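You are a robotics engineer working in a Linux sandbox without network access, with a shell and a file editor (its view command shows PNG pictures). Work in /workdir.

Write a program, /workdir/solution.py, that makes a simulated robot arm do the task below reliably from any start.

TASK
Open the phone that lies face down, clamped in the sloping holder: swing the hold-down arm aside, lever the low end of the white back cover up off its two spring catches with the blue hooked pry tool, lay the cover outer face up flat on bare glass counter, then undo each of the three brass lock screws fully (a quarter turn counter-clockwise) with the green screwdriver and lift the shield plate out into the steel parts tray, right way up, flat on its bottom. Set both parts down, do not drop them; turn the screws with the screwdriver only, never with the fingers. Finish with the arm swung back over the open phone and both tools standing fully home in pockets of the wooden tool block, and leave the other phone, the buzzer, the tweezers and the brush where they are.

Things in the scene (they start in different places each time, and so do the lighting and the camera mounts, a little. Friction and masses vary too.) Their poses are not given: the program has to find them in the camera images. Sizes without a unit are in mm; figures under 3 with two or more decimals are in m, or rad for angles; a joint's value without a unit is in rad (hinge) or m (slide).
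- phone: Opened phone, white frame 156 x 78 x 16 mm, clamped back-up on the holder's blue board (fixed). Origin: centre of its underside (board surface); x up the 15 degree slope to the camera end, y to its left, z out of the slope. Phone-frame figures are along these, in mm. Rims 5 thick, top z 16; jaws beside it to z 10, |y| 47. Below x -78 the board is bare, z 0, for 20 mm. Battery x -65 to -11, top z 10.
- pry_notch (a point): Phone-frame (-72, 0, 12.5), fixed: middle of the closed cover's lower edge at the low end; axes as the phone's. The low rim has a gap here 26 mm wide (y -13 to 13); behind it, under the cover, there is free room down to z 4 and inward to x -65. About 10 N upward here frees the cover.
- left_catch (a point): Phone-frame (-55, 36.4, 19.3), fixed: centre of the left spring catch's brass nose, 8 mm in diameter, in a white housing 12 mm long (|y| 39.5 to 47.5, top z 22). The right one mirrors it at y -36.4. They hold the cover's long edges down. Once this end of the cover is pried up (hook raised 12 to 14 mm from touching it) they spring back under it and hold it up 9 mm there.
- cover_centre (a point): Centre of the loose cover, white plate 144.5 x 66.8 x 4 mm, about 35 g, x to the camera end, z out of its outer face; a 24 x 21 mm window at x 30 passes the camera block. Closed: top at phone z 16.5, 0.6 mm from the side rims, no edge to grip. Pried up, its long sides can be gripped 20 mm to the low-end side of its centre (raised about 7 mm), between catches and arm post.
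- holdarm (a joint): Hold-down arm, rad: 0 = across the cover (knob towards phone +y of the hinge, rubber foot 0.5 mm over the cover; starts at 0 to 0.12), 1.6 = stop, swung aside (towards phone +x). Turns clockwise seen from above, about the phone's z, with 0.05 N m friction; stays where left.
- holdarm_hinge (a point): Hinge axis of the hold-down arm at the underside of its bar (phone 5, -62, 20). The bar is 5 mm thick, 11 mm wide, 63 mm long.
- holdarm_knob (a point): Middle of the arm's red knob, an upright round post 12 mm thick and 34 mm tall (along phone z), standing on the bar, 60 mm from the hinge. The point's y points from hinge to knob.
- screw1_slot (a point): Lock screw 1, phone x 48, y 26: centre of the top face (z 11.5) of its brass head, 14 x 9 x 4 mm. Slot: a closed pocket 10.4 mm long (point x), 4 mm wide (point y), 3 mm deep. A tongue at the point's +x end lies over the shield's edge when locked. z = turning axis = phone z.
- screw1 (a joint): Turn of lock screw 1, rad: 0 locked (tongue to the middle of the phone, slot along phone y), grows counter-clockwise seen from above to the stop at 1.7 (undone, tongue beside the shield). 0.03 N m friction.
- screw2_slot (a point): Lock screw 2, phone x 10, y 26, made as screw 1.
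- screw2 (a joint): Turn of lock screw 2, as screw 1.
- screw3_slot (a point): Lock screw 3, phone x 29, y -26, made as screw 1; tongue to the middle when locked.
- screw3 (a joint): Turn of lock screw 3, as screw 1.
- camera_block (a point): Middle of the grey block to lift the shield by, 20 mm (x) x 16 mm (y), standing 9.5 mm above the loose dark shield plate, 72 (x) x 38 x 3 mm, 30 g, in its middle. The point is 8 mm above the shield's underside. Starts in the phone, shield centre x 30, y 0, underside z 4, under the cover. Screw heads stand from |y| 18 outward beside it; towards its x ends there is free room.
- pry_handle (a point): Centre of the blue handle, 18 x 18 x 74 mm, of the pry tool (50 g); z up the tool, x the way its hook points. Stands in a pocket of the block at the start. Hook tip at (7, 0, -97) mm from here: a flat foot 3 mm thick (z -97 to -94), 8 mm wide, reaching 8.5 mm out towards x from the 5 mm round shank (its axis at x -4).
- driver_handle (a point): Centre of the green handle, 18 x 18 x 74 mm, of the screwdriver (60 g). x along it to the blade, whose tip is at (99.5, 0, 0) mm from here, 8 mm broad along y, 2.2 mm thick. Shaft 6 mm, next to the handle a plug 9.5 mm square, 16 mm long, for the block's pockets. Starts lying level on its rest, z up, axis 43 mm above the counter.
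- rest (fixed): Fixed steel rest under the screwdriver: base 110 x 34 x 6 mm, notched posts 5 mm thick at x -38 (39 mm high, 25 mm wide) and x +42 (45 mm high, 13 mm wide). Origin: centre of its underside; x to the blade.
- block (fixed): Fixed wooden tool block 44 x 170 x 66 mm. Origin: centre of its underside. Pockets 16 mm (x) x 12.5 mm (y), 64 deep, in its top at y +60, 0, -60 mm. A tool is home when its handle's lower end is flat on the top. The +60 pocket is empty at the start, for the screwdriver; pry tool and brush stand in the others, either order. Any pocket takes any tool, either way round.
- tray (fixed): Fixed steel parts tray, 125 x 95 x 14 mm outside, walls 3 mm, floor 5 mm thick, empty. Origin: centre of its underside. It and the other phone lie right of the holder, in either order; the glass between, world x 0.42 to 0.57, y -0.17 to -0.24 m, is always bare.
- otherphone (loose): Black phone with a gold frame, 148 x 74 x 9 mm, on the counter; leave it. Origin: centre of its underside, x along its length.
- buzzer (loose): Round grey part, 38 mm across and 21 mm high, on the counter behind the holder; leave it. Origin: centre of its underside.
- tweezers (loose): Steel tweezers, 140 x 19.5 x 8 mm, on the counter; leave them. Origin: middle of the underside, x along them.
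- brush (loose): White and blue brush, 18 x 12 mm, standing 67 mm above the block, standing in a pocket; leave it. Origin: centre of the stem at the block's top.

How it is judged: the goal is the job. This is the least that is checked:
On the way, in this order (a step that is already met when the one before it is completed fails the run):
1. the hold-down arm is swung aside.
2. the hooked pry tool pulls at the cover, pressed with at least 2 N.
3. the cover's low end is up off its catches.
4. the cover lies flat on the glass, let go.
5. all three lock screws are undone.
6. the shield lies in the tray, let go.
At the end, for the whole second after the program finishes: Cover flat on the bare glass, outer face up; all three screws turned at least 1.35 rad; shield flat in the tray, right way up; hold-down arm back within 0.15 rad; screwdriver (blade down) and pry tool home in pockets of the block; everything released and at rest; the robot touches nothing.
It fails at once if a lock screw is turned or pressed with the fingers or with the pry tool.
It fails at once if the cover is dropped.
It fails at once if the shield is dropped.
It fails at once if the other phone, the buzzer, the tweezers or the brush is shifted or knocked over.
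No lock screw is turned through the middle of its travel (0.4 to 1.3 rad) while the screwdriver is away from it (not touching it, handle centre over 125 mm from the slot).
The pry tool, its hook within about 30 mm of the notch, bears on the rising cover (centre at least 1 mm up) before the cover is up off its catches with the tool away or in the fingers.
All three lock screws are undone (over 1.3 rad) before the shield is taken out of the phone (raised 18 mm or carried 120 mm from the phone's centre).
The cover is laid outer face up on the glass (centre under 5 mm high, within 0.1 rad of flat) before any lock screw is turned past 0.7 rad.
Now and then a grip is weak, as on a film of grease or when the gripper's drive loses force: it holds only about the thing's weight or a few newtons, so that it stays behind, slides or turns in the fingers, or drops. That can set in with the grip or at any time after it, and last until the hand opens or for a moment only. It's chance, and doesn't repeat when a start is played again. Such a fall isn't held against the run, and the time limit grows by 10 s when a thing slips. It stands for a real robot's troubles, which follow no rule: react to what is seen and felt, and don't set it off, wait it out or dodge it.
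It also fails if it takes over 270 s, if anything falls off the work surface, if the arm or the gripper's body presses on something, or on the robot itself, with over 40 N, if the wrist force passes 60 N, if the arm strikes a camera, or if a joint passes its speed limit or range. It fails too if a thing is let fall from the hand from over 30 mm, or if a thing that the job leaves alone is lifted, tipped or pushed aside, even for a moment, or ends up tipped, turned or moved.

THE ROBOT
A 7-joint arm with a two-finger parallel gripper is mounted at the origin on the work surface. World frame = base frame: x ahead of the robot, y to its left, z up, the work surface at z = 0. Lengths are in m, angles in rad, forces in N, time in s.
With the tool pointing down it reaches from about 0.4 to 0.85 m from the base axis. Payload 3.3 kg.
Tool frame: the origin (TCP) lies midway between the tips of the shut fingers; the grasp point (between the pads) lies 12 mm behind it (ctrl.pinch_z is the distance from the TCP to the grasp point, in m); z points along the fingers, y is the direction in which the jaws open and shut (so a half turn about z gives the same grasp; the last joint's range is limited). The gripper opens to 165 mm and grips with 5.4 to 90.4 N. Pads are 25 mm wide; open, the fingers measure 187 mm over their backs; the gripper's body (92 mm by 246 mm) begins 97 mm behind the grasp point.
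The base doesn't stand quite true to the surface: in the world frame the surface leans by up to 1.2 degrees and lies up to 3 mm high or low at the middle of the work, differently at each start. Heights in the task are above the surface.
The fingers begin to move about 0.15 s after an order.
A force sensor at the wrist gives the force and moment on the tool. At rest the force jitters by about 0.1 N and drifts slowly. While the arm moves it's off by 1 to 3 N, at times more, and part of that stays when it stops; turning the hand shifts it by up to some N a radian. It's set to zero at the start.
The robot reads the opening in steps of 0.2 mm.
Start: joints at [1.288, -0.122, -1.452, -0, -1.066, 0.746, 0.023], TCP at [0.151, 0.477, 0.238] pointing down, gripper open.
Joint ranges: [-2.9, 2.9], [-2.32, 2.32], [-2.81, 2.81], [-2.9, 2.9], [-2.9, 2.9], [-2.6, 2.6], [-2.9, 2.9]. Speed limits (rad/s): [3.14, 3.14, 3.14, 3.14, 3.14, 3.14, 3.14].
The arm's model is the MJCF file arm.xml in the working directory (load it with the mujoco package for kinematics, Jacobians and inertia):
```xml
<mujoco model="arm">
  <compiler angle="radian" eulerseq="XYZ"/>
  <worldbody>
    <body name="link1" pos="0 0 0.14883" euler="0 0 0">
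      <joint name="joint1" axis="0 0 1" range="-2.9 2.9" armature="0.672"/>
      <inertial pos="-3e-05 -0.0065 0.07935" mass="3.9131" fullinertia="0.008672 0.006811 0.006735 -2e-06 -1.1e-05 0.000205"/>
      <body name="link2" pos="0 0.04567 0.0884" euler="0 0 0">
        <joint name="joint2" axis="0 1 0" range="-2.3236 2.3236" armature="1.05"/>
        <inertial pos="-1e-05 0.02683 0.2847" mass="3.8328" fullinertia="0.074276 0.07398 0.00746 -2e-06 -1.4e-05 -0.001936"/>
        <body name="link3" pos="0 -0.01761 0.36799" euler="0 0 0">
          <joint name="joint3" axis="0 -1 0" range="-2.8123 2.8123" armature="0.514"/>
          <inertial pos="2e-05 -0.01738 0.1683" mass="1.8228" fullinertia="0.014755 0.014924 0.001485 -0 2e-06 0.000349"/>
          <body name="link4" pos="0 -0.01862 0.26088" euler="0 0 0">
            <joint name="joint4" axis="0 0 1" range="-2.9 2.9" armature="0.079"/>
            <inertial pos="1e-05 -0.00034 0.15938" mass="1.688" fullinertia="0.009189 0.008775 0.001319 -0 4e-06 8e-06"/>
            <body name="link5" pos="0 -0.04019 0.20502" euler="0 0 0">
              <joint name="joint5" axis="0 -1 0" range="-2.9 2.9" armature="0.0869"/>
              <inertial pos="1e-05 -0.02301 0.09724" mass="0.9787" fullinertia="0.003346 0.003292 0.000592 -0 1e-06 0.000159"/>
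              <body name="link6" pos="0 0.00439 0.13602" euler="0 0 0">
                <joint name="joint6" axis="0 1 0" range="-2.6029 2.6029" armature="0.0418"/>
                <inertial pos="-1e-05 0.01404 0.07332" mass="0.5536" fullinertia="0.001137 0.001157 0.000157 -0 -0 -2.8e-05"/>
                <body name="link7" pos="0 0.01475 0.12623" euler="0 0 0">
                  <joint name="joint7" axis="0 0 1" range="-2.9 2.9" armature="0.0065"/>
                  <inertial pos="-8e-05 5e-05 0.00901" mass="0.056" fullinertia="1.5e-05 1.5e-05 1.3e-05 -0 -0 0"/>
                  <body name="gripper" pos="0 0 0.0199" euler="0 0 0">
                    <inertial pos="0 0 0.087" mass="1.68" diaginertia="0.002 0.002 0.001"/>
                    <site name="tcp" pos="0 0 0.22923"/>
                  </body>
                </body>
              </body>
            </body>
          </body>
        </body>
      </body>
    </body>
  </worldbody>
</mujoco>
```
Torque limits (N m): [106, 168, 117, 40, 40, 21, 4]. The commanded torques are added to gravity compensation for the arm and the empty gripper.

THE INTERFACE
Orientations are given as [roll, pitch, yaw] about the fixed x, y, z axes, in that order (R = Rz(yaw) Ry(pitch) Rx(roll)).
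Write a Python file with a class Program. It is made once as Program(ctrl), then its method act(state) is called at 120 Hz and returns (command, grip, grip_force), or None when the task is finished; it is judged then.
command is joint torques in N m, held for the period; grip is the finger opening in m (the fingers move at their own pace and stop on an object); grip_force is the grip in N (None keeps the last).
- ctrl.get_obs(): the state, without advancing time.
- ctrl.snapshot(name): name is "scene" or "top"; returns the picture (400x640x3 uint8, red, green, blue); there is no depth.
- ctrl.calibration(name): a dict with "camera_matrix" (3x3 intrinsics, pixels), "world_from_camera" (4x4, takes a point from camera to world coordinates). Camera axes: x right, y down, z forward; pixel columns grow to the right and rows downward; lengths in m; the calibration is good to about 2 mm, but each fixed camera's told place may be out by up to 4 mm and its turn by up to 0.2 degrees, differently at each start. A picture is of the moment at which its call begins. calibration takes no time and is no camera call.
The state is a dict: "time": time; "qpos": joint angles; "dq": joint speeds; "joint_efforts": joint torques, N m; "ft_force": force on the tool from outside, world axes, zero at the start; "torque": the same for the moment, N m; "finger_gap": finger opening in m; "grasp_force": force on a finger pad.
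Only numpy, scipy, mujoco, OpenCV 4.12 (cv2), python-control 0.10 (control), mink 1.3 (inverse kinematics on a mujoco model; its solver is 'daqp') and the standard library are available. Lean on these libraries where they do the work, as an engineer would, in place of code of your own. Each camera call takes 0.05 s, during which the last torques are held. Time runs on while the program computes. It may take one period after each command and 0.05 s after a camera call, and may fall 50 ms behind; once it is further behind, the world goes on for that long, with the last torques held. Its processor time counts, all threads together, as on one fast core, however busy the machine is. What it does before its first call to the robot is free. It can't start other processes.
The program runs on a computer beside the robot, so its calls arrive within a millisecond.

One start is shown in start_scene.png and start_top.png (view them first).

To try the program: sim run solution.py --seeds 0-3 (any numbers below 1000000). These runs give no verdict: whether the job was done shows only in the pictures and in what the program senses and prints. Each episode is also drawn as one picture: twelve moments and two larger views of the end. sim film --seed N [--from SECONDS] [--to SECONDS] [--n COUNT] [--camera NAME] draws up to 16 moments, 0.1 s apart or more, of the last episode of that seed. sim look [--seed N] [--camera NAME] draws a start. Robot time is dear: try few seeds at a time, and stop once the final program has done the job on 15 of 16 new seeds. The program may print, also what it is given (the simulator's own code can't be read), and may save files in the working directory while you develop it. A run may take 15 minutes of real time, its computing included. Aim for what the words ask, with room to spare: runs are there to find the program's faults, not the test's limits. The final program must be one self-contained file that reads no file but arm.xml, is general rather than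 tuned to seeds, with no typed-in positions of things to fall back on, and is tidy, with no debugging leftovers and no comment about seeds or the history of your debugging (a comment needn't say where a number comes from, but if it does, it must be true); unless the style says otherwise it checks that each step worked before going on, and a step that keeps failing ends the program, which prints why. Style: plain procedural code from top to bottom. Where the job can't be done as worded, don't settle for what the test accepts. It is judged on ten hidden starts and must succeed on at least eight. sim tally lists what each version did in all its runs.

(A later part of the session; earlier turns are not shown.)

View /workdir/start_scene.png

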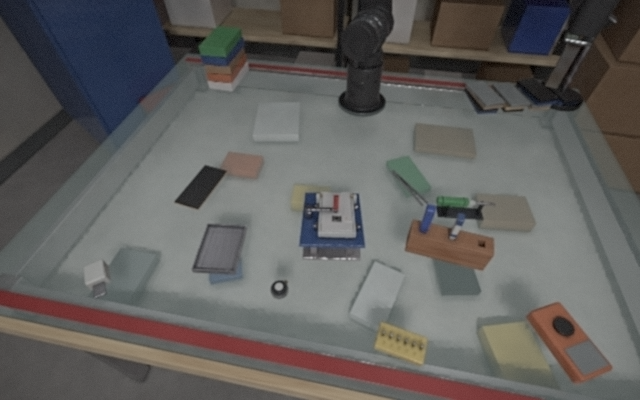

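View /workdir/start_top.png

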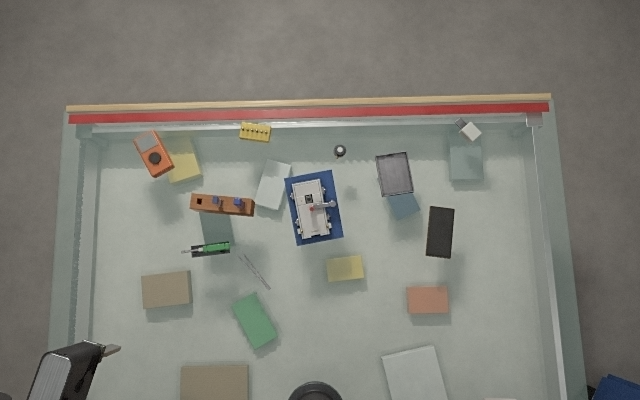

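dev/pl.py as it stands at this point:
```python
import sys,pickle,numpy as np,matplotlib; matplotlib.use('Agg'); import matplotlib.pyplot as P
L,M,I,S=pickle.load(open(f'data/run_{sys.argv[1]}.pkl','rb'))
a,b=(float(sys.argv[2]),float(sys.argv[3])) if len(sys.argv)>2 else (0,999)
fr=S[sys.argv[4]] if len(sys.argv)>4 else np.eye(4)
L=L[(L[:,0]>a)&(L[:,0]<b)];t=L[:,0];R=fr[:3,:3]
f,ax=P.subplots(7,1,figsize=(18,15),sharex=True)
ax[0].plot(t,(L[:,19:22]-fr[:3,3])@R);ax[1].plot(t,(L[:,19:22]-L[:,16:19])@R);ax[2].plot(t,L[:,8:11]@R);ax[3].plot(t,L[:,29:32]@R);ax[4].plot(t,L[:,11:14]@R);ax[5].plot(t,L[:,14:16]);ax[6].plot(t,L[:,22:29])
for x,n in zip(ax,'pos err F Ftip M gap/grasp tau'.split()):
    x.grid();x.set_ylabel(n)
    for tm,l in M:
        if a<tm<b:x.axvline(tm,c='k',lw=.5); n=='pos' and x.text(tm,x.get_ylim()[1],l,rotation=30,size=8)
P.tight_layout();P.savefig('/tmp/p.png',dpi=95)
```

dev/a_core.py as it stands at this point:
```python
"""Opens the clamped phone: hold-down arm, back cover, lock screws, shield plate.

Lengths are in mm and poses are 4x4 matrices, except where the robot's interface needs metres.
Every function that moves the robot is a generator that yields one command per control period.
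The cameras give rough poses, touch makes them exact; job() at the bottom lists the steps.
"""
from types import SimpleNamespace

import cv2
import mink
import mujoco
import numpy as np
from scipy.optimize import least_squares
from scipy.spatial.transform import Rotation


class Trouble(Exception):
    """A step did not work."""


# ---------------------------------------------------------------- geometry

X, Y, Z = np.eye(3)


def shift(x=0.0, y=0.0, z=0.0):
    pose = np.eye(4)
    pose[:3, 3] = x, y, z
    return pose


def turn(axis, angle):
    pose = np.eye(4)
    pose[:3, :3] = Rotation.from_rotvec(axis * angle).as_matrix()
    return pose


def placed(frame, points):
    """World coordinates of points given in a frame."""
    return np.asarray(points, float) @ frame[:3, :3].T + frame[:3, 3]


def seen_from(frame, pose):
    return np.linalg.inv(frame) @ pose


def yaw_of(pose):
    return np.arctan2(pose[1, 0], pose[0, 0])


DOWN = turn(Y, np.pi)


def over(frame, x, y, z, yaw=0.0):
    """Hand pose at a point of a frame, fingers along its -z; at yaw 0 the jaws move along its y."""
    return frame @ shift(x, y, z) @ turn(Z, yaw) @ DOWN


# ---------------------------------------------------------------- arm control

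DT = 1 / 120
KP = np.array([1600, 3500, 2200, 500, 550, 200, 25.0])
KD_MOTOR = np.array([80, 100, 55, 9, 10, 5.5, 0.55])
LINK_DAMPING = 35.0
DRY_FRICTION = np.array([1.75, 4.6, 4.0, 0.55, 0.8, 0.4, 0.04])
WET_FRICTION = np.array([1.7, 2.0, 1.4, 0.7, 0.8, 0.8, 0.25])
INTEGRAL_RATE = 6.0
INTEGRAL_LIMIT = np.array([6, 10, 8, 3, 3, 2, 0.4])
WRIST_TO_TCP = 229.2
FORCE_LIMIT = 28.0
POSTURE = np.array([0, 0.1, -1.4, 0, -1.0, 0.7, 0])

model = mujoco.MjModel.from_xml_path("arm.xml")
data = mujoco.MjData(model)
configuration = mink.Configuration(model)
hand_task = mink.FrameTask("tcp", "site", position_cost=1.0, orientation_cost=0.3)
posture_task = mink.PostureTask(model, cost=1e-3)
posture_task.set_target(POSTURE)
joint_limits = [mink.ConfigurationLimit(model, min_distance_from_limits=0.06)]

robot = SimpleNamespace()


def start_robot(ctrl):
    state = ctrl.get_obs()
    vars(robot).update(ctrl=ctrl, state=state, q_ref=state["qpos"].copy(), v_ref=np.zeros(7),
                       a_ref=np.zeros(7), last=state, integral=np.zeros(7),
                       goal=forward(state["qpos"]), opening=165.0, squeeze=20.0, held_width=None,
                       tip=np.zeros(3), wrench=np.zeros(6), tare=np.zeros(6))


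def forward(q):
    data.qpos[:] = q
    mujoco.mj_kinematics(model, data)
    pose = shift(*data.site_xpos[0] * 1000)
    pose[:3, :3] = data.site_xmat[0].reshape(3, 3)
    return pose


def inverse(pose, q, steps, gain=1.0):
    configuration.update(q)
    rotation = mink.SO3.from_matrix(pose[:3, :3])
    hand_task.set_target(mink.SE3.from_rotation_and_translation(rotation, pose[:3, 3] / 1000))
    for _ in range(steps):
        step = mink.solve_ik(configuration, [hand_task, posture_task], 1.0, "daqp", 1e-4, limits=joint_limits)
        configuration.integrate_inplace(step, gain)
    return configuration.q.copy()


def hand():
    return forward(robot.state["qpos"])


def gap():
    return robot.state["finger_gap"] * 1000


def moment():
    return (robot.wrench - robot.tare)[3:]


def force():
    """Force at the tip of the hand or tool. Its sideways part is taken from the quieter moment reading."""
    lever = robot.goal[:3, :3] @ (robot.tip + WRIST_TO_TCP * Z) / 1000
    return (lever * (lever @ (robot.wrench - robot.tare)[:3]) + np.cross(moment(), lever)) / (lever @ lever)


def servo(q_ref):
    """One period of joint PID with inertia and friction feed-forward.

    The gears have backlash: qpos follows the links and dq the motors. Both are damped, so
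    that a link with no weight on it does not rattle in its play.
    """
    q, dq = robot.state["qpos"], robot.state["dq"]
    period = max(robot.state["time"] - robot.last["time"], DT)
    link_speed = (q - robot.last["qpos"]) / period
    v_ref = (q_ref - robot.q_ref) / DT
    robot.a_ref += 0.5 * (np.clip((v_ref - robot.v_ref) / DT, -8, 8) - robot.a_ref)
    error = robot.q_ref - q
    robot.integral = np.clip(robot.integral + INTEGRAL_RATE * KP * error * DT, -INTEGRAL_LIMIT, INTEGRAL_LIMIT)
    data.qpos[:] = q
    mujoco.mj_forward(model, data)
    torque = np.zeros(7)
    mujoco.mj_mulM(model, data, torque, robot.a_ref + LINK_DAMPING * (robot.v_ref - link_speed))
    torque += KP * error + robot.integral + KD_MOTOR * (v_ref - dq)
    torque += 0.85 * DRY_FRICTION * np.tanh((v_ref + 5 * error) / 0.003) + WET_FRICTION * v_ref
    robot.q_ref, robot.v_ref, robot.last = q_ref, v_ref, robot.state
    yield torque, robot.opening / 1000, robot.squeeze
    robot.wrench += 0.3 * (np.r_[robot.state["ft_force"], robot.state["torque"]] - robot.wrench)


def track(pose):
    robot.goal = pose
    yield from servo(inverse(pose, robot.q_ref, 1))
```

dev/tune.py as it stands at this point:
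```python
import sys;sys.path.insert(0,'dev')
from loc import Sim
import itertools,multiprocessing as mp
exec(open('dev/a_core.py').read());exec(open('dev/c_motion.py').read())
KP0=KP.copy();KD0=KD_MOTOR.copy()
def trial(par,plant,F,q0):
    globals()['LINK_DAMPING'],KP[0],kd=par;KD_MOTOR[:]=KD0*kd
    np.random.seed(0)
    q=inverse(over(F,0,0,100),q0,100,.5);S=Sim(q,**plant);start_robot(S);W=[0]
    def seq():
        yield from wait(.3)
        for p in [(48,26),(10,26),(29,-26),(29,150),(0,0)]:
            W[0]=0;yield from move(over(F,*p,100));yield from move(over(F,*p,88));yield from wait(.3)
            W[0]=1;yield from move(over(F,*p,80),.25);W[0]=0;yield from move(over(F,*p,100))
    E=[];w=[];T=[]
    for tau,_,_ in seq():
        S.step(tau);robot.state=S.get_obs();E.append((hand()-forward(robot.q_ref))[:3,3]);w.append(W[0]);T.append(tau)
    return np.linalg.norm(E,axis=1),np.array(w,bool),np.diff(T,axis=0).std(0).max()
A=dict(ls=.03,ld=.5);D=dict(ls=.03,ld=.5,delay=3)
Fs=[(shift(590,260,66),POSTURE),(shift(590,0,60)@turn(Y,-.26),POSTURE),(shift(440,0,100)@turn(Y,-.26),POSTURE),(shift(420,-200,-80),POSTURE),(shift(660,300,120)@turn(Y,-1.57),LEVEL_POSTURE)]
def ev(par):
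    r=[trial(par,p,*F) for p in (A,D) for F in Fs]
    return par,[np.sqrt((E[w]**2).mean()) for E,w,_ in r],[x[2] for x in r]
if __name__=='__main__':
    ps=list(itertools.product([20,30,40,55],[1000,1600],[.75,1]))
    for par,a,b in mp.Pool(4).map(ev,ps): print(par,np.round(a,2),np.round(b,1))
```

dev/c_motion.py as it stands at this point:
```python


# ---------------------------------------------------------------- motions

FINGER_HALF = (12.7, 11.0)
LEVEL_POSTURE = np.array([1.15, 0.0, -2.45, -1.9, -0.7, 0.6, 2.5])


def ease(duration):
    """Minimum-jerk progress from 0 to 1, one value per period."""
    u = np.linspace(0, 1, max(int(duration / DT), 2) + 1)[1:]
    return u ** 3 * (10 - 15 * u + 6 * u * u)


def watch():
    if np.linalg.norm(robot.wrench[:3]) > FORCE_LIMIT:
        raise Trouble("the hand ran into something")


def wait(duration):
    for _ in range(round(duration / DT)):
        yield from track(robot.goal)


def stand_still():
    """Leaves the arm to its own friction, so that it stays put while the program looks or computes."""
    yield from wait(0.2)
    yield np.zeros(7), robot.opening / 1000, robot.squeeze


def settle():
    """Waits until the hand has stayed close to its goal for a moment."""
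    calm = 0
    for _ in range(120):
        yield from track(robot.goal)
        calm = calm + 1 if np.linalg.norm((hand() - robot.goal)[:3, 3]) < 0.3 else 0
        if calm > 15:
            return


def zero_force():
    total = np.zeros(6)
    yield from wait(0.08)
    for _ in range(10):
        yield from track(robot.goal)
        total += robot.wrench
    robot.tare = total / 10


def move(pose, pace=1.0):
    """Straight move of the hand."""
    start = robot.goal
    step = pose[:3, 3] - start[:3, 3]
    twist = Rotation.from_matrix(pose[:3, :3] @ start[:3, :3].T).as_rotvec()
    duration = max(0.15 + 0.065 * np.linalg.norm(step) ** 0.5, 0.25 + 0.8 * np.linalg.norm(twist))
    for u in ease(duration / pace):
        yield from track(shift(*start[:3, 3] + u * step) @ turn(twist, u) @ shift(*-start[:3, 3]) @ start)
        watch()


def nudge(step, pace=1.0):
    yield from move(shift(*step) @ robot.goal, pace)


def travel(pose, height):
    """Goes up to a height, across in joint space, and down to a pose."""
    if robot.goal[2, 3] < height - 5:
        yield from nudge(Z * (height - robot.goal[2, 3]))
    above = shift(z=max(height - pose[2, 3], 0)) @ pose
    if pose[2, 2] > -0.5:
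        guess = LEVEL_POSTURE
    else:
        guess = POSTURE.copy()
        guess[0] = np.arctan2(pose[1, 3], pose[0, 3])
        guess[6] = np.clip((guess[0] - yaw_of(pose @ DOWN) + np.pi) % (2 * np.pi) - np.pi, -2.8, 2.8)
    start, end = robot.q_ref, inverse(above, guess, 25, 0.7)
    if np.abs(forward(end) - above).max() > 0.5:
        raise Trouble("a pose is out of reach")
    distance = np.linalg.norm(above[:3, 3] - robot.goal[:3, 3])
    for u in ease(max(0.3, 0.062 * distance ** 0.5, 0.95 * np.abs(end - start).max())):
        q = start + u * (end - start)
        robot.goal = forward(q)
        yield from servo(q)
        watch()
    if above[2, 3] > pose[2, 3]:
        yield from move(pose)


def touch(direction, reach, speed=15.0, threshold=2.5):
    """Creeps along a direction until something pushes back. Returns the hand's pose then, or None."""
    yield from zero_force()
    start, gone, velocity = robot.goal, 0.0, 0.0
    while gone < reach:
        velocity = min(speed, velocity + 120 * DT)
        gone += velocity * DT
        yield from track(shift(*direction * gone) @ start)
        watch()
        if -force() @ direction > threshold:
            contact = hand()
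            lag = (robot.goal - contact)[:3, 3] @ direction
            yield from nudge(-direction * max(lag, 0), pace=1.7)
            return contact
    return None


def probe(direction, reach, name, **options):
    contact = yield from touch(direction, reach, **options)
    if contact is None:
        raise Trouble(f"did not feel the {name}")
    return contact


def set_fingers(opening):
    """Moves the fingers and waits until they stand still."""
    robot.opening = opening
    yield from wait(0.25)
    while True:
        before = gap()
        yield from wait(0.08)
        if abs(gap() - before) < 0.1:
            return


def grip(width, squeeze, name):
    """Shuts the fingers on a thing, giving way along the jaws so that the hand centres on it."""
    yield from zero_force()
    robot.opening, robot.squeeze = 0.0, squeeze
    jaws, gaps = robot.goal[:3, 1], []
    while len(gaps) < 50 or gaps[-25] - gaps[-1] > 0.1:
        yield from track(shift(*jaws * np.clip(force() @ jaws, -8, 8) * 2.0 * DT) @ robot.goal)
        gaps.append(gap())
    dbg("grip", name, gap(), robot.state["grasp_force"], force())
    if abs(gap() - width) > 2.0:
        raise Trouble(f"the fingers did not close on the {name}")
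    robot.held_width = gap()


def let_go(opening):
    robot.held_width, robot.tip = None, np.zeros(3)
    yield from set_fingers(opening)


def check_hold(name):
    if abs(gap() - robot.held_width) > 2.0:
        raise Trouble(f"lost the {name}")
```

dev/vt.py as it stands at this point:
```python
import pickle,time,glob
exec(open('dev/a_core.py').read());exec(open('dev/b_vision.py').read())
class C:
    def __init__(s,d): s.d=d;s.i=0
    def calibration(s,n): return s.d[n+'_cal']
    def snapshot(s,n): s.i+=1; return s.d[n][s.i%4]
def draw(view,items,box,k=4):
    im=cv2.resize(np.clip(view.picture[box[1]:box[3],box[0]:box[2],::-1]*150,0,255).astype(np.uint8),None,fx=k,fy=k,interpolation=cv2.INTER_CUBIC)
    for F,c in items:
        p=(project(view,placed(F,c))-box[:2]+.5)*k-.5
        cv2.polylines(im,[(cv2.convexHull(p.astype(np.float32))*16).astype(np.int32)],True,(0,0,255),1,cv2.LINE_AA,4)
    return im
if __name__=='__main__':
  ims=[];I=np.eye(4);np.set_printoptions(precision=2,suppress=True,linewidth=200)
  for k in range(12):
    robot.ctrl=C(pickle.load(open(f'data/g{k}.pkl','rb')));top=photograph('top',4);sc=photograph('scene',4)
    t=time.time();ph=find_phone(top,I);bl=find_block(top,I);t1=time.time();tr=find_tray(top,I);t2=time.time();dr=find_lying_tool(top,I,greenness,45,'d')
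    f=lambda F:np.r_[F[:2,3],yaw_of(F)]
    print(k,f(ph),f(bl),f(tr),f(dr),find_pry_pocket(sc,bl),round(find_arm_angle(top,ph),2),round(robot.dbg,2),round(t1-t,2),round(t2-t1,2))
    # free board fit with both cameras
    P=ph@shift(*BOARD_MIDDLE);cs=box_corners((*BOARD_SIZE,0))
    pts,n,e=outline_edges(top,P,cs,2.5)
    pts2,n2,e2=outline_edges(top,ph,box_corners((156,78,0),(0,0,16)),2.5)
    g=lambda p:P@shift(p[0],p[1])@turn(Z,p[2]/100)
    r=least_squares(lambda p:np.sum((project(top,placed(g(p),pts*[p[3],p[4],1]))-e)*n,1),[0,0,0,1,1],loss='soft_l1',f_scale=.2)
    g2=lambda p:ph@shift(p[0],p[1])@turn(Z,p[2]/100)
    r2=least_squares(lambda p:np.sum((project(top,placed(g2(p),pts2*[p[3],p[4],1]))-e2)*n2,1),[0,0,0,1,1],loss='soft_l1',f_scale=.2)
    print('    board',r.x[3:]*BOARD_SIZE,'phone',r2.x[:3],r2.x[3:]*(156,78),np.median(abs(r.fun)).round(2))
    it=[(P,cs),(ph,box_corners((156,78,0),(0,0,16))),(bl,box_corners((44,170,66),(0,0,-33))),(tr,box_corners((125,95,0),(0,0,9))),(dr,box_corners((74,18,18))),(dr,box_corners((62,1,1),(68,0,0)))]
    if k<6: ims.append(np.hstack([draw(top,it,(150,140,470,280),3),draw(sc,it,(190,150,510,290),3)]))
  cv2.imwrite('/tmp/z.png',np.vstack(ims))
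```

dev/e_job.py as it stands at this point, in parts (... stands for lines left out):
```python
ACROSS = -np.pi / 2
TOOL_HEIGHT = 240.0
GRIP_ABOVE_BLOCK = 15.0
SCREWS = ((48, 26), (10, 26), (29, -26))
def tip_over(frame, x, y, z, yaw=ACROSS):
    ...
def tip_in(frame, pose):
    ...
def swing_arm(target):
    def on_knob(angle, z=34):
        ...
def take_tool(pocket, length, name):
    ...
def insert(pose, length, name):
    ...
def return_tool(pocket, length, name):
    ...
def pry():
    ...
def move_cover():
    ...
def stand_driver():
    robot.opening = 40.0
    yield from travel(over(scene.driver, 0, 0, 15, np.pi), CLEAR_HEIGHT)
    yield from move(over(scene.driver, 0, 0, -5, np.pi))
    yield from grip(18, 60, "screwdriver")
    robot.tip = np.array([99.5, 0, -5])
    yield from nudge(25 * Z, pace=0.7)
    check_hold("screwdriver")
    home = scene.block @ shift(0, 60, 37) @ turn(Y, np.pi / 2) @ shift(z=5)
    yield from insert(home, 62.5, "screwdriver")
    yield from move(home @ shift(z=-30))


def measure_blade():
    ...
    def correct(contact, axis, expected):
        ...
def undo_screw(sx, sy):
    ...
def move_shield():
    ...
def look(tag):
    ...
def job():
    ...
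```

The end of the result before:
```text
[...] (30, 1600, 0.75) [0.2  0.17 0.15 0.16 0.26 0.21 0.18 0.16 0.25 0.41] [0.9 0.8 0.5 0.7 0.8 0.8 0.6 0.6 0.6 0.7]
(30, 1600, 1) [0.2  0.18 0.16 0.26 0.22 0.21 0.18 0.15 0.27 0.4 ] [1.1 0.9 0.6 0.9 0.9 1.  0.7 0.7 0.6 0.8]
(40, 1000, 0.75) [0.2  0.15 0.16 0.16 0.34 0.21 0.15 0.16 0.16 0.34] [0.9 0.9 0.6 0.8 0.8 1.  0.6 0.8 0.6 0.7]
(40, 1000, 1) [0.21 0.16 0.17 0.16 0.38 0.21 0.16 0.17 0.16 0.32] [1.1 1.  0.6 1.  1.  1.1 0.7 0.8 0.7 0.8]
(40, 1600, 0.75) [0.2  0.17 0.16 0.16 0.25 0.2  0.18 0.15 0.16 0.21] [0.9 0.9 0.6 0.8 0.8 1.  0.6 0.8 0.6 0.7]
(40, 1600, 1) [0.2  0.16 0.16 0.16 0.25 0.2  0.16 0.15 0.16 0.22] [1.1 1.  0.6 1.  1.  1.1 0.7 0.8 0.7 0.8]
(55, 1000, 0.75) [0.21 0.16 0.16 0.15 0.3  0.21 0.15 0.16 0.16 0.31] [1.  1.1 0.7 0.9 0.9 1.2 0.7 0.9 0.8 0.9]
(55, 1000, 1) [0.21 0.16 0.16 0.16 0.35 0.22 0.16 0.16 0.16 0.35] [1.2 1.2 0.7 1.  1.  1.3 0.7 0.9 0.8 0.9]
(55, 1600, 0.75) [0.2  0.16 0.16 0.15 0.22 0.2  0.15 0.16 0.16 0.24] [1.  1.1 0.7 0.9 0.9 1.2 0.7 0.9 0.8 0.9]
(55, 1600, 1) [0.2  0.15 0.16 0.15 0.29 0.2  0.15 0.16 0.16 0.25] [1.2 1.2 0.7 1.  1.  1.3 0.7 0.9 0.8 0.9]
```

```bash
cd /workdir; sed -i 's/^LINK_DAMPING = .*/LINK_DAMPING = 40.0/; s/^KP = np.array(\[1600/KP = np.array([1300/; s/^KD_MOTOR = .*/KD_MOTOR = np.array([70, 90, 50, 8, 9, 5, 0.5])/' dev/a_core.py; cat dev/{a_core,b_vision,c_motion,d_survey,e_job,t2,z_main,zz_log}.py > dev/try.py; sim run dev/try.py --seeds 9
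```

```text
seed 9: ran (79.93 s, 0.14 s of it while the program computed)
  peaks (forces smoothed over 0.04 s; joint_speed as a share of its limit): {'wrist_N': 29.44, 'joint_speed': 0.65}
  printed:
    Traceback (most recent call last):
      File "/workdir/dev/try.py", line 865, in act
        try: r=_P.act(s,st)
               ~~~~~~^^^^^^
      File "/workdir/dev/try.py", line 850, in act
        return next(self.commands, None)
      File "/workdir/dev/try.py", line 822, in job
        yield from take_tool(60, 62.5, "screwdriver")
      File "/workdir/dev/try.py", line 636, in take_tool
        yield from travel(over(scene.block, 0, pocket, 85, ACROSS), CLEAR_HEIGHT)
      File "/workdir/dev/try.py", line 446, in travel
        watch()
        ~~~~~^^
      File "/workdir/dev/try.py", line 379, in watch
        raise Trouble("the hand ran into something")
    program.Trouble: the hand ran into something
    25.6 survey [-0.01 -0.01  1.    6.65] [-5.74 -1.54  0.08] [ 0.36 -0.22 -0.3 ] 51.808 0.079 0.0
    29.5 grip knob 11.532 8.0 [ 0.28  0.18 -0.34]
    36.7 grip pry tool 17.67 70.0 [ 0.07 -0.03  1.32]
    41.9 board [-87.    -0.02   0.24]
    43.7 notch -71.56
    44.8 pried
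    52.1 insert pry tool [-0.01  0.    0.06]
    57.5 grip cover 66.03 29.999 [-0.02  0.25  0.65]
    62.3 cover down [-20.84   0.05   0.09] [0.06 0.13 0.01]
    68.2 grip screwdriver 17.67 61.55 [-0.72 -1.15  7.34]
    75.7 insert screwdriver [ 0.2  -0.06  0.53]
    log data/run_11610.pkl
seed 9 drawn, picture: /workdir/pics/film_18_9.png
1 run
```

```bash
cd /workdir; python dev/pl.py 11610 66 80 block; sim film --seed 9 --from 68 --to 79.5 --n 12
```

View /tmp/p.png

```text
picture: /workdir/pics/part_0_9.png
```

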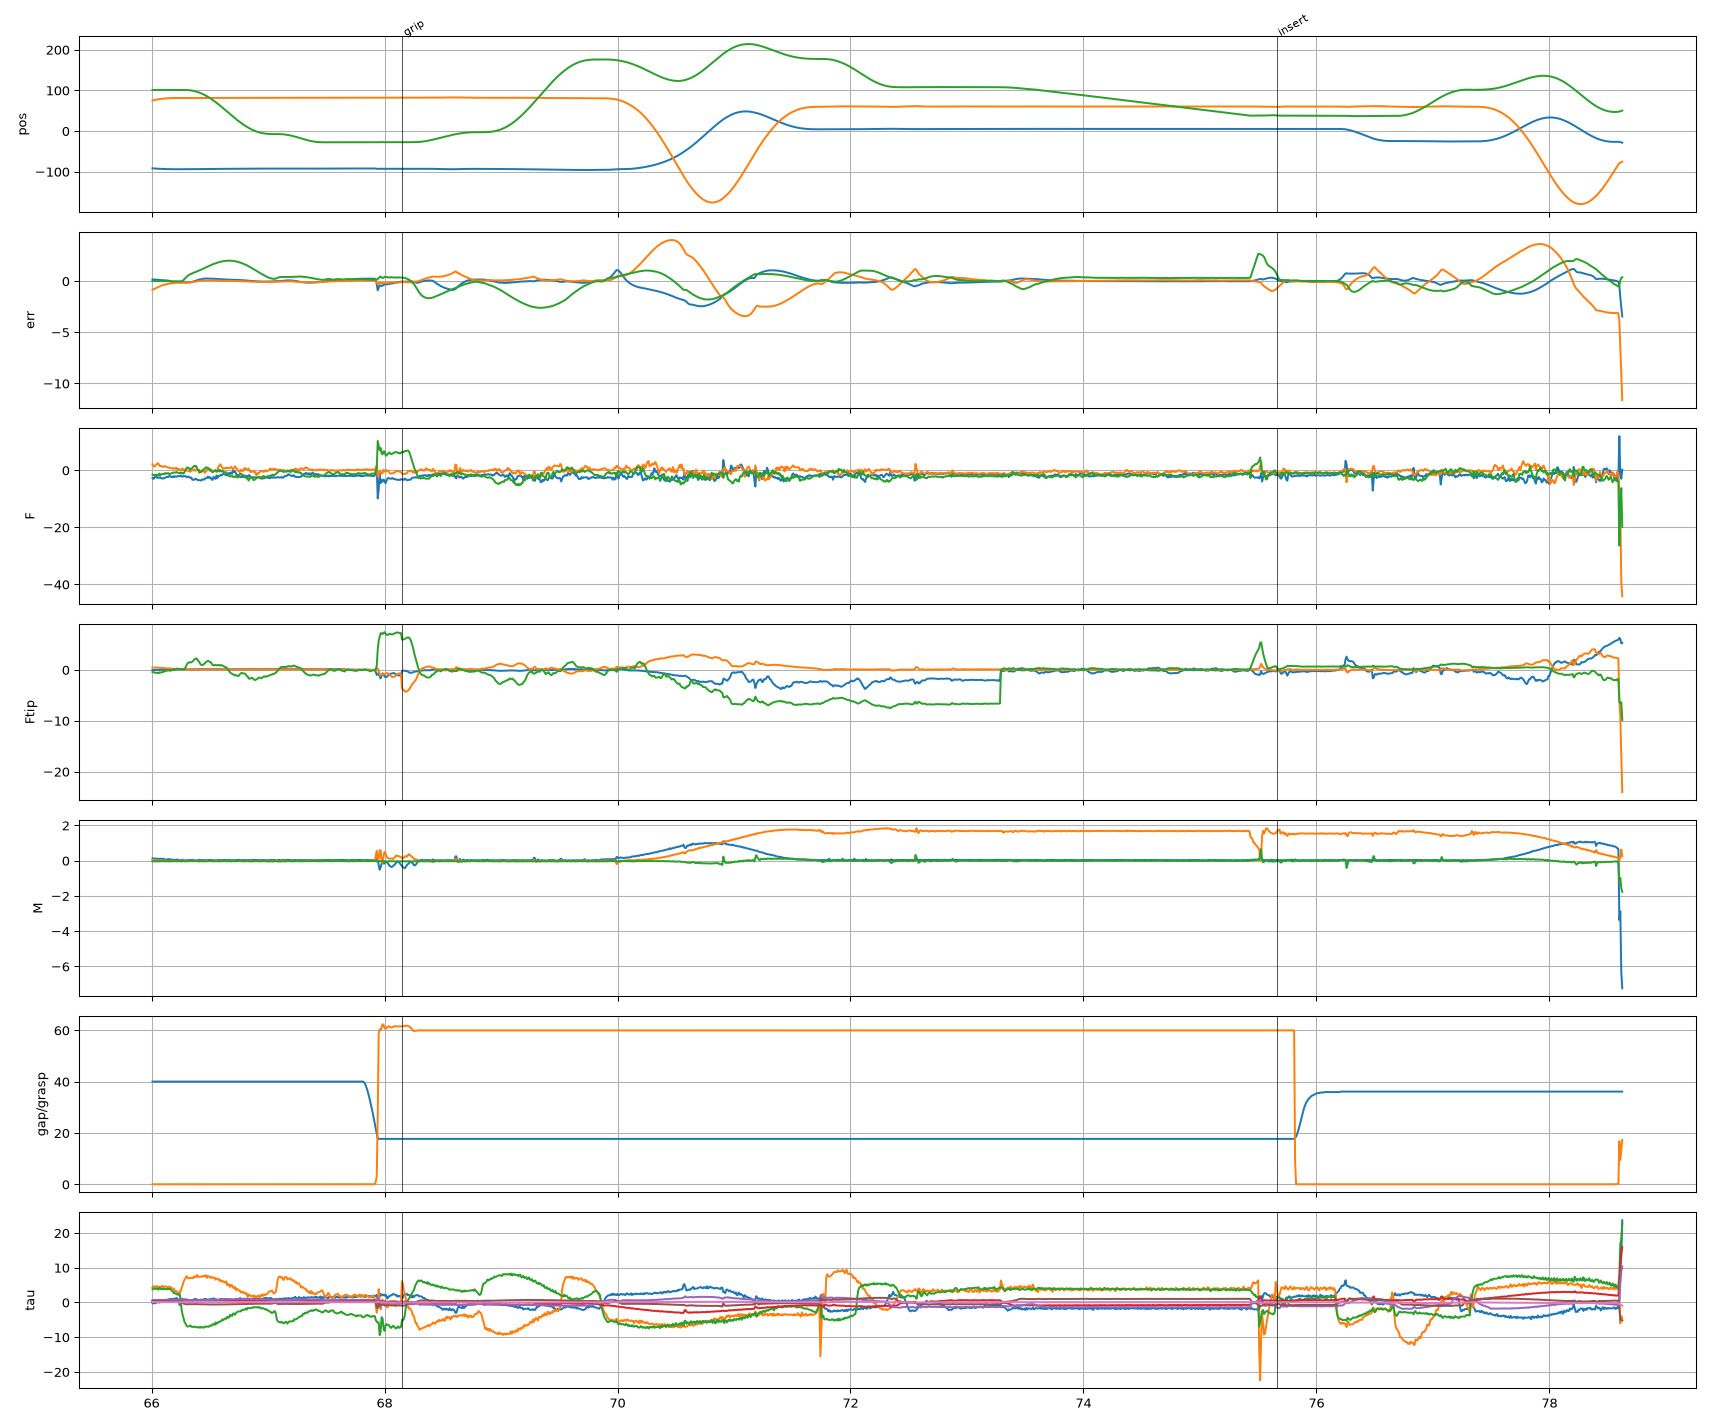

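```bash
cd /workdir; python - <<'E'
s=open('dev/c_motion.py').read()
a=s.index('def travel');b=s.index('def touch')
s=s[:a]+'''def travel(pose, height):
    """Goes up to a height, straight across, and down to a pose.

    On the way across the hand turns as it would if the joints went straight to their goals,
    which takes the last joint the way round that is within its range.
    """
    if robot.goal[2, 3] < height - 5:
        yield from nudge(Z * (height - robot.goal[2, 3]))
    above = shift(z=max(height - pose[2, 3], 0)) @ pose
    guess = LEVEL_POSTURE
    if pose[2, 2] < -0.5:
        bearing = np.arctan2(pose[1, 3], pose[0, 3])
        guess = np.r_[bearing, POSTURE[1:6], np.clip(wrapped(bearing - yaw_of(pose @ DOWN)), -2.8, 2.8)]
    q_start, q_end = robot.q_ref, inverse(above, guess, 25, 0.7)
    if np.abs(forward(q_end) - above).max() > 0.5:
        raise Trouble("a pose is out of reach")
    start, step = robot.goal[:3, 3], (above - robot.goal)[:3, 3]
    swing = np.abs(q_end - q_start) * SECONDS_PER_RADIAN
    for u in ease(max(0.15 + 0.06 * np.linalg.norm(step) ** 0.5, 0.25 + swing.max())):
        via = forward(q_start + u * (q_end - q_start))
        via[:3, 3] = start + u * step
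        yield from track(via)
        watch()
    if height > pose[2, 3]:
        yield from move(pose)


'''+s[b:]
s=s.replace('LEVEL_POSTURE =','SECONDS_PER_RADIAN = np.array([1.1, 1.1, 1.1, 1.2, 1.1, 1.1, 0.8])\nLEVEL_POSTURE =')
open('dev/c_motion.py','w').write(s)
s=open('dev/a_core.py').read()
s=s.replace('def yaw_of','''def wrapped(angle):
    return (angle + np.pi) % (2 * np.pi) - np.pi


def yaw_of''')
open('dev/a_core.py','w').write(s)
E
cat > dev/kin.py <<'E'
for f in ('a_core','b_vision','c_motion'): exec(open(f'dev/{f}.py').read())
import itertools
np.set_printoptions(precision=2,suppress=True,linewidth=200)
def servo(q):
    Q.append(q);G.append(robot.goal);robot.q_ref=q;yield
robot.wrench=np.zeros(6)
body=box_corners((92,246,110),(0,0,-164))
for (bx,by,byaw),(dx,dy,dyaw) in itertools.product([(575,240,.18),(625,285,-.18),(575,285,.18),(625,240,-.18),(625,240,.18),(575,240,-.18)],[(425,260,1.2),(485,320,1.97)]):
    B=shift(bx,by,66)@turn(Z,byaw);D=shift(dx,dy,43)@turn(Z,dyaw);Q=[];G=[]
    robot.goal=over(D,0,0,20,np.pi);robot.q_ref=inverse(robot.goal,np.r_[.6,POSTURE[1:6],2.1],60,.5)
    home=B@shift(0,60,37)@turn(Y,np.pi/2)@shift(z=5)
    list(travel(shift(z=70)@home,240));n1=len(Q);list(move(home,.3));n2=len(Q);qh=Q[-1];list(move(home@shift(z=-30)));n3=len(Q)
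    list(travel(over(B,0,60,85,-np.pi/2),200))
    Q=np.array(Q);H=[forward(q) for q in Q]
    err=max(np.abs(h-g)[:3,3].max() for h,g in zip(H,G)); rot=max(np.abs(h-g)[:3,:3].max() for h,g in zip(H,G))
    def clear(h,tools):
        m=1e9
        for y,top in tools:
            p=placed(np.linalg.inv(h),placed(B,box_corners((18,18,0),(0,y,top))))
            m=min(m,np.linalg.norm(np.maximum(abs(p-(0,0,-164))-(46,123,55),0),axis=1).min())
        return m
    print(qh,'vmax',(abs(np.diff(Q,axis=0))*120).max(0),'qmax',abs(Q).max(0)[[2,3,6]],round(err,2),round(rot,3),round(min(clear(h,[(0,74),(-60,74)]) for h in H)),round(min(clear(h,[(60,74)]) for h in H[n2:])),len(Q)/120)
E
python dev/kin.py
```

```text
[ 0.97  0.03 -2.7  -2.3  -0.61  0.68  2.84] vmax [0.79 0.8  1.72 1.19 1.72 1.5  0.64] qmax [2.75 2.3  2.84] 0.09 0.0 34 95 11.191666666666666
[ 0.97  0.03 -2.7  -2.3  -0.61  0.68  2.84] vmax [0.78 0.82 1.72 1.19 1.72 1.5  0.64] qmax [2.75 2.3  2.84] 0.09 0.0 61 95 11.191666666666666
[ 1.15  0.46 -2.15 -1.78 -0.77  0.68  2.62] vmax [0.73 0.67 1.69 1.27 0.2  0.56 0.46] qmax [2.21 1.78 2.62] 0.03 0.0 64 95 10.5
[ 1.15  0.46 -2.15 -1.78 -0.77  0.68  2.62] vmax [0.73 0.56 1.69 1.27 0.18 0.61 0.46] qmax [2.21 1.78 2.62] 0.03 0.0 43 95 10.5
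[ 1.09  0.14 -2.59 -2.19 -0.69  0.64  2.82] vmax [0.81 0.91 1.56 1.18 0.33 0.57 0.72] qmax [2.7  2.19 2.82] 0.03 0.0 38 95 11.2
[ 1.09  0.14 -2.59 -2.19 -0.69  0.64  2.82] vmax [0.75 0.91 1.56 1.18 0.32 0.57 0.72] qmax [2.7  2.19 2.82] 0.03 0.0 34 95 11.2
[ 1.1   0.39 -2.25 -1.83 -0.75  0.68  2.66] vmax [0.74 0.61 1.67 1.25 0.21 0.55 0.51] qmax [2.32 1.83 2.66] 0.03 0.0 70 95 10.575
[ 1.1   0.39 -2.25 -1.83 -0.75  0.68  2.66] vmax [0.74 0.61 1.67 1.25 0.2  0.6  0.51] qmax [2.32 1.83 2.66] 0.03 0.0 77 95 10.575
[ 0.68  0.02 -2.56 -2.56 -0.01  1.06  2.84] vmax [0.72 0.88 1.47 1.2  1.18 0.93 0.63] qmax [2.74 2.56 2.84] 0.57 0.004 67 95 11.791666666666666
[ 0.68  0.02 -2.56 -2.56 -0.01  1.06  2.84] vmax [0.67 0.88 1.47 1.18 1.18 0.93 0.63] qmax [2.74 2.56 2.84] 0.57 0.004 78 95 11.791666666666666
[ 1.22  0.34 -2.31 -1.73 -0.77  0.72  2.66] vmax [0.82 0.64 1.64 1.27 0.2  0.53 0.53] qmax [2.37 1.73 2.66] 0.03 0.0 35 95 10.358333333333333
[ 1.22  0.34 -2.31 -1.73 -0.77  0.72  2.66] vmax [0.82 0.64 1.64 1.27 0.19 0.58 0.53] qmax [2.37 1.73 2.66] 0.03 0.0 60 95 10.358333333333333
```

```bash
cd /workdir; sed -i 's/^CLEAR_HEIGHT = .*/CLEAR_HEIGHT = 175.0/' dev/d_survey.py; sed -i 's/    yield from move(home @ shift(z=-30))/&\n    yield from nudge(100 * Z)/' dev/e_job.py; cat dev/{a_core,b_vision,c_motion,d_survey,e_job,t2,z_main,zz_log}.py > dev/try.py; sim run dev/try.py --seeds 9;  python - <<'E'
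import pickle,sys,numpy as np,matplotlib; matplotlib.use('Agg'); import matplotlib.pyplot as P
from scipy.ndimage import uniform_filter1d as uf
exec(open('dev/a_core.py').read());exec(open('dev/b_vision.py').read())
L,M,I,S=pickle.load(open('data/run_11610.pkl','rb'));ph=S['phone'];R=ph[:3,:3]
f,ax=P.subplots(3,4,figsize=(20,13))
st=[t for t,l in M if l=='start'];en=[t for t,l in M if l=='spun'][2:]
for c,(a,b) in enumerate(zip(st,en)):
    s=L[(L[:,0]>a)&(L[:,0]<b+.5)];ang=s[0,7]-s[:,7]
    ax[0,c].plot(ang,uf(s[:,11:14]@R[:,2],7),'-');ax[1,c].plot(ang,s[:,29:32]@R)
t=[t for t,l in M if l=='pried'][0]
s=L[(L[:,0]>t-.7)&(L[:,0]<t)];ax[0,3].plot((s[:,19:22]-ph[:3,3])@R[:,2]-75.2+3,(s[:,8:11]-s[0,8:11])@R,'.-')
for a in ax.ravel():a.grid()
for c,i in enumerate(I[-2:]):
    ax[2,c].imshow(np.clip(plan_view(i[2],ph@shift(z=11),np.arange(80,-20,-.25),np.arange(50,-50,-.25)),0,1))
P.tight_layout();P.savefig('/tmp/p.png',dpi=90)
E
```

View /tmp/p.png

```text
seed 9: ran (39.56 s, 0.16 s of it while the program computed)
  peaks (forces smoothed over 0.04 s; joint_speed as a share of its limit): {'wrist_N': 5.0, 'joint_speed': 0.66}
  printed:
    Traceback (most recent call last):
      File "/workdir/dev/try.py", line 874, in act
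        try: r=_P.act(s,st)
               ~~~~~~^^^^^^
      File "/workdir/dev/try.py", line 859, in act
        return next(self.commands, None)
      File "/workdir/dev/try.py", line 826, in job
        yield from take_tool(scene.pry_pocket, 60, "pry tool")
      File "/workdir/dev/try.py", line 649, in take_tool
        check_hold(name)
        ~~~~~~~~~~^^^^^^
      File "/workdir/dev/try.py", line 515, in check_hold
        raise Trouble(f"lost the {name}")
    program.Trouble: lost the pry tool
    26.1 survey [-0.01 -0.01  1.    6.84] [-5.74 -1.54  0.08] [ 0.36 -0.24 -0.25] 51.851 0.079 0.0
    30.0 grip knob 11.532 8.0 [-0.26  0.11  0.67]
    37.3 grip pry tool 17.856 16.618 [0.   0.03 1.24]
    log data/run_11610.pkl
seed 9 drawn, picture: /workdir/pics/film_19_9.png
1 run
Traceback (most recent call last):
  File "<stdin>", line 10, in <module>
IndexError: list index out of range
```

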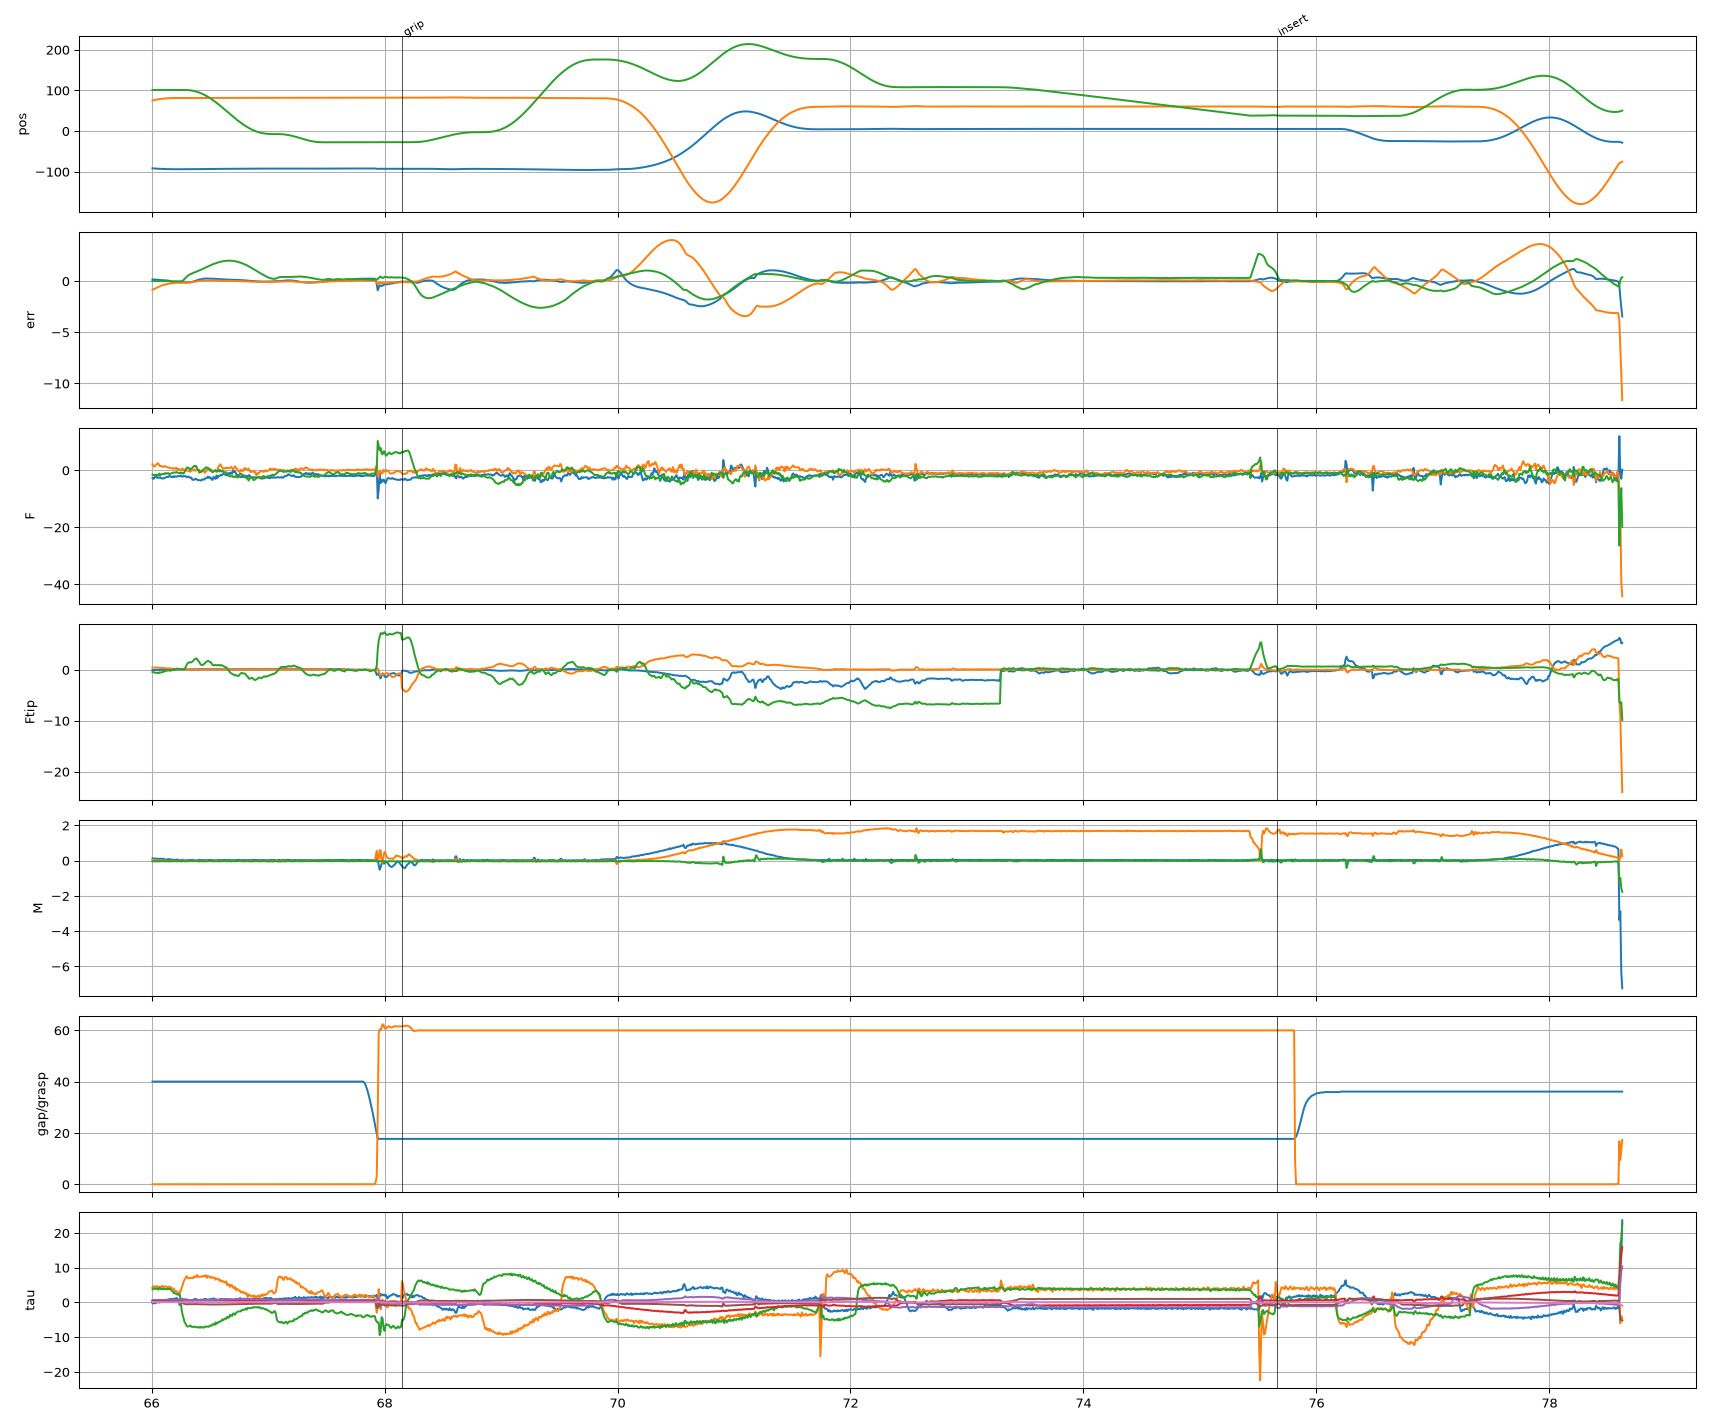

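```bash
cd /workdir; cp data/run_11610.pkl data/run_slip1.pkl; python - <<'E'
import pickle,numpy as np
np.set_printoptions(precision=2,suppress=True,linewidth=200)
L,M,I,S=pickle.load(open('data/run_slip1.pkl','rb'))
s=L[L[:,0]>36.95];print(s[::4][:,[0,14,15,21,10]])
E
```

```text
[[ 36.96  36.08   0.    78.54  -0.67]
 [ 36.99  34.04   0.    78.49  -1.01]
 [ 37.02  28.64   0.    78.49  -0.74]
 [ 37.06  21.58   0.    78.46  -1.08]
 [ 37.09  17.67  70.01  78.45  -0.69]
 [ 37.12  17.67  70.    78.44  -0.61]
 [ 37.16  17.67  70.    78.44   0.12]
 [ 37.19  17.67  70.    78.43   0.28]
 [ 37.23  17.67  70.    78.43   0.22]
 [ 37.26  17.86  29.48  78.42  -0.01]
 [ 37.29  18.04   9.37  78.42  -0.06]
 [ 37.33  18.04   3.45  78.37  -0.5 ]
 [ 37.36  18.04   2.54  78.4   -1.73]
 [ 37.39  18.04   2.36  78.75  -1.44]
 [ 37.42  18.04   2.32  79.49  -2.08]
 [ 37.46  18.04   2.31  80.73  -2.62]
 [ 37.49  18.04   2.31  82.56  -2.33]
 [ 37.52  18.04   2.31  84.94  -2.68]
 [ 37.56  18.04   2.31  87.84  -2.96]
 [ 37.59  18.04   2.31  91.17  -2.47]
 [ 37.62  18.04   2.31  94.89  -2.6 ]
 [ 37.66  18.04   2.31  98.92  -2.13]
 [ 37.69  18.04   2.31 103.19  -1.13]
 [ 37.73  18.04   2.31 107.61  -1.79]
 [ 37.76  18.04   2.31 112.12  -1.43]
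 [ 37.79  18.04   2.31 116.63  -1.22]
 [ 37.83  18.04   2.31 121.04  -1.61]
 [ 37.86  18.04   2.3  125.29  -1.12]
 [ 37.89  18.04   2.3  129.32  -0.17]
 [ 37.92  17.86   2.3  133.07  -0.85]
 [ 37.96  16.93   0.   136.47   0.55]
 [ 37.99   8.56   0.   139.48   0.05]
 [ 38.02   4.28   0.   142.03  -0.37]
 [ 38.06   2.05   0.   144.13   0.02]
 [ 38.09   1.12   0.   145.77  -0.58]
 [ 38.12   0.56   0.   146.94  -0.39]
 [ 38.16   0.37   0.   147.69  -0.79]
 [ 38.19   0.37   0.   148.08  -0.66]
 [ 38.23   0.37   0.   148.19  -0.92]]
```

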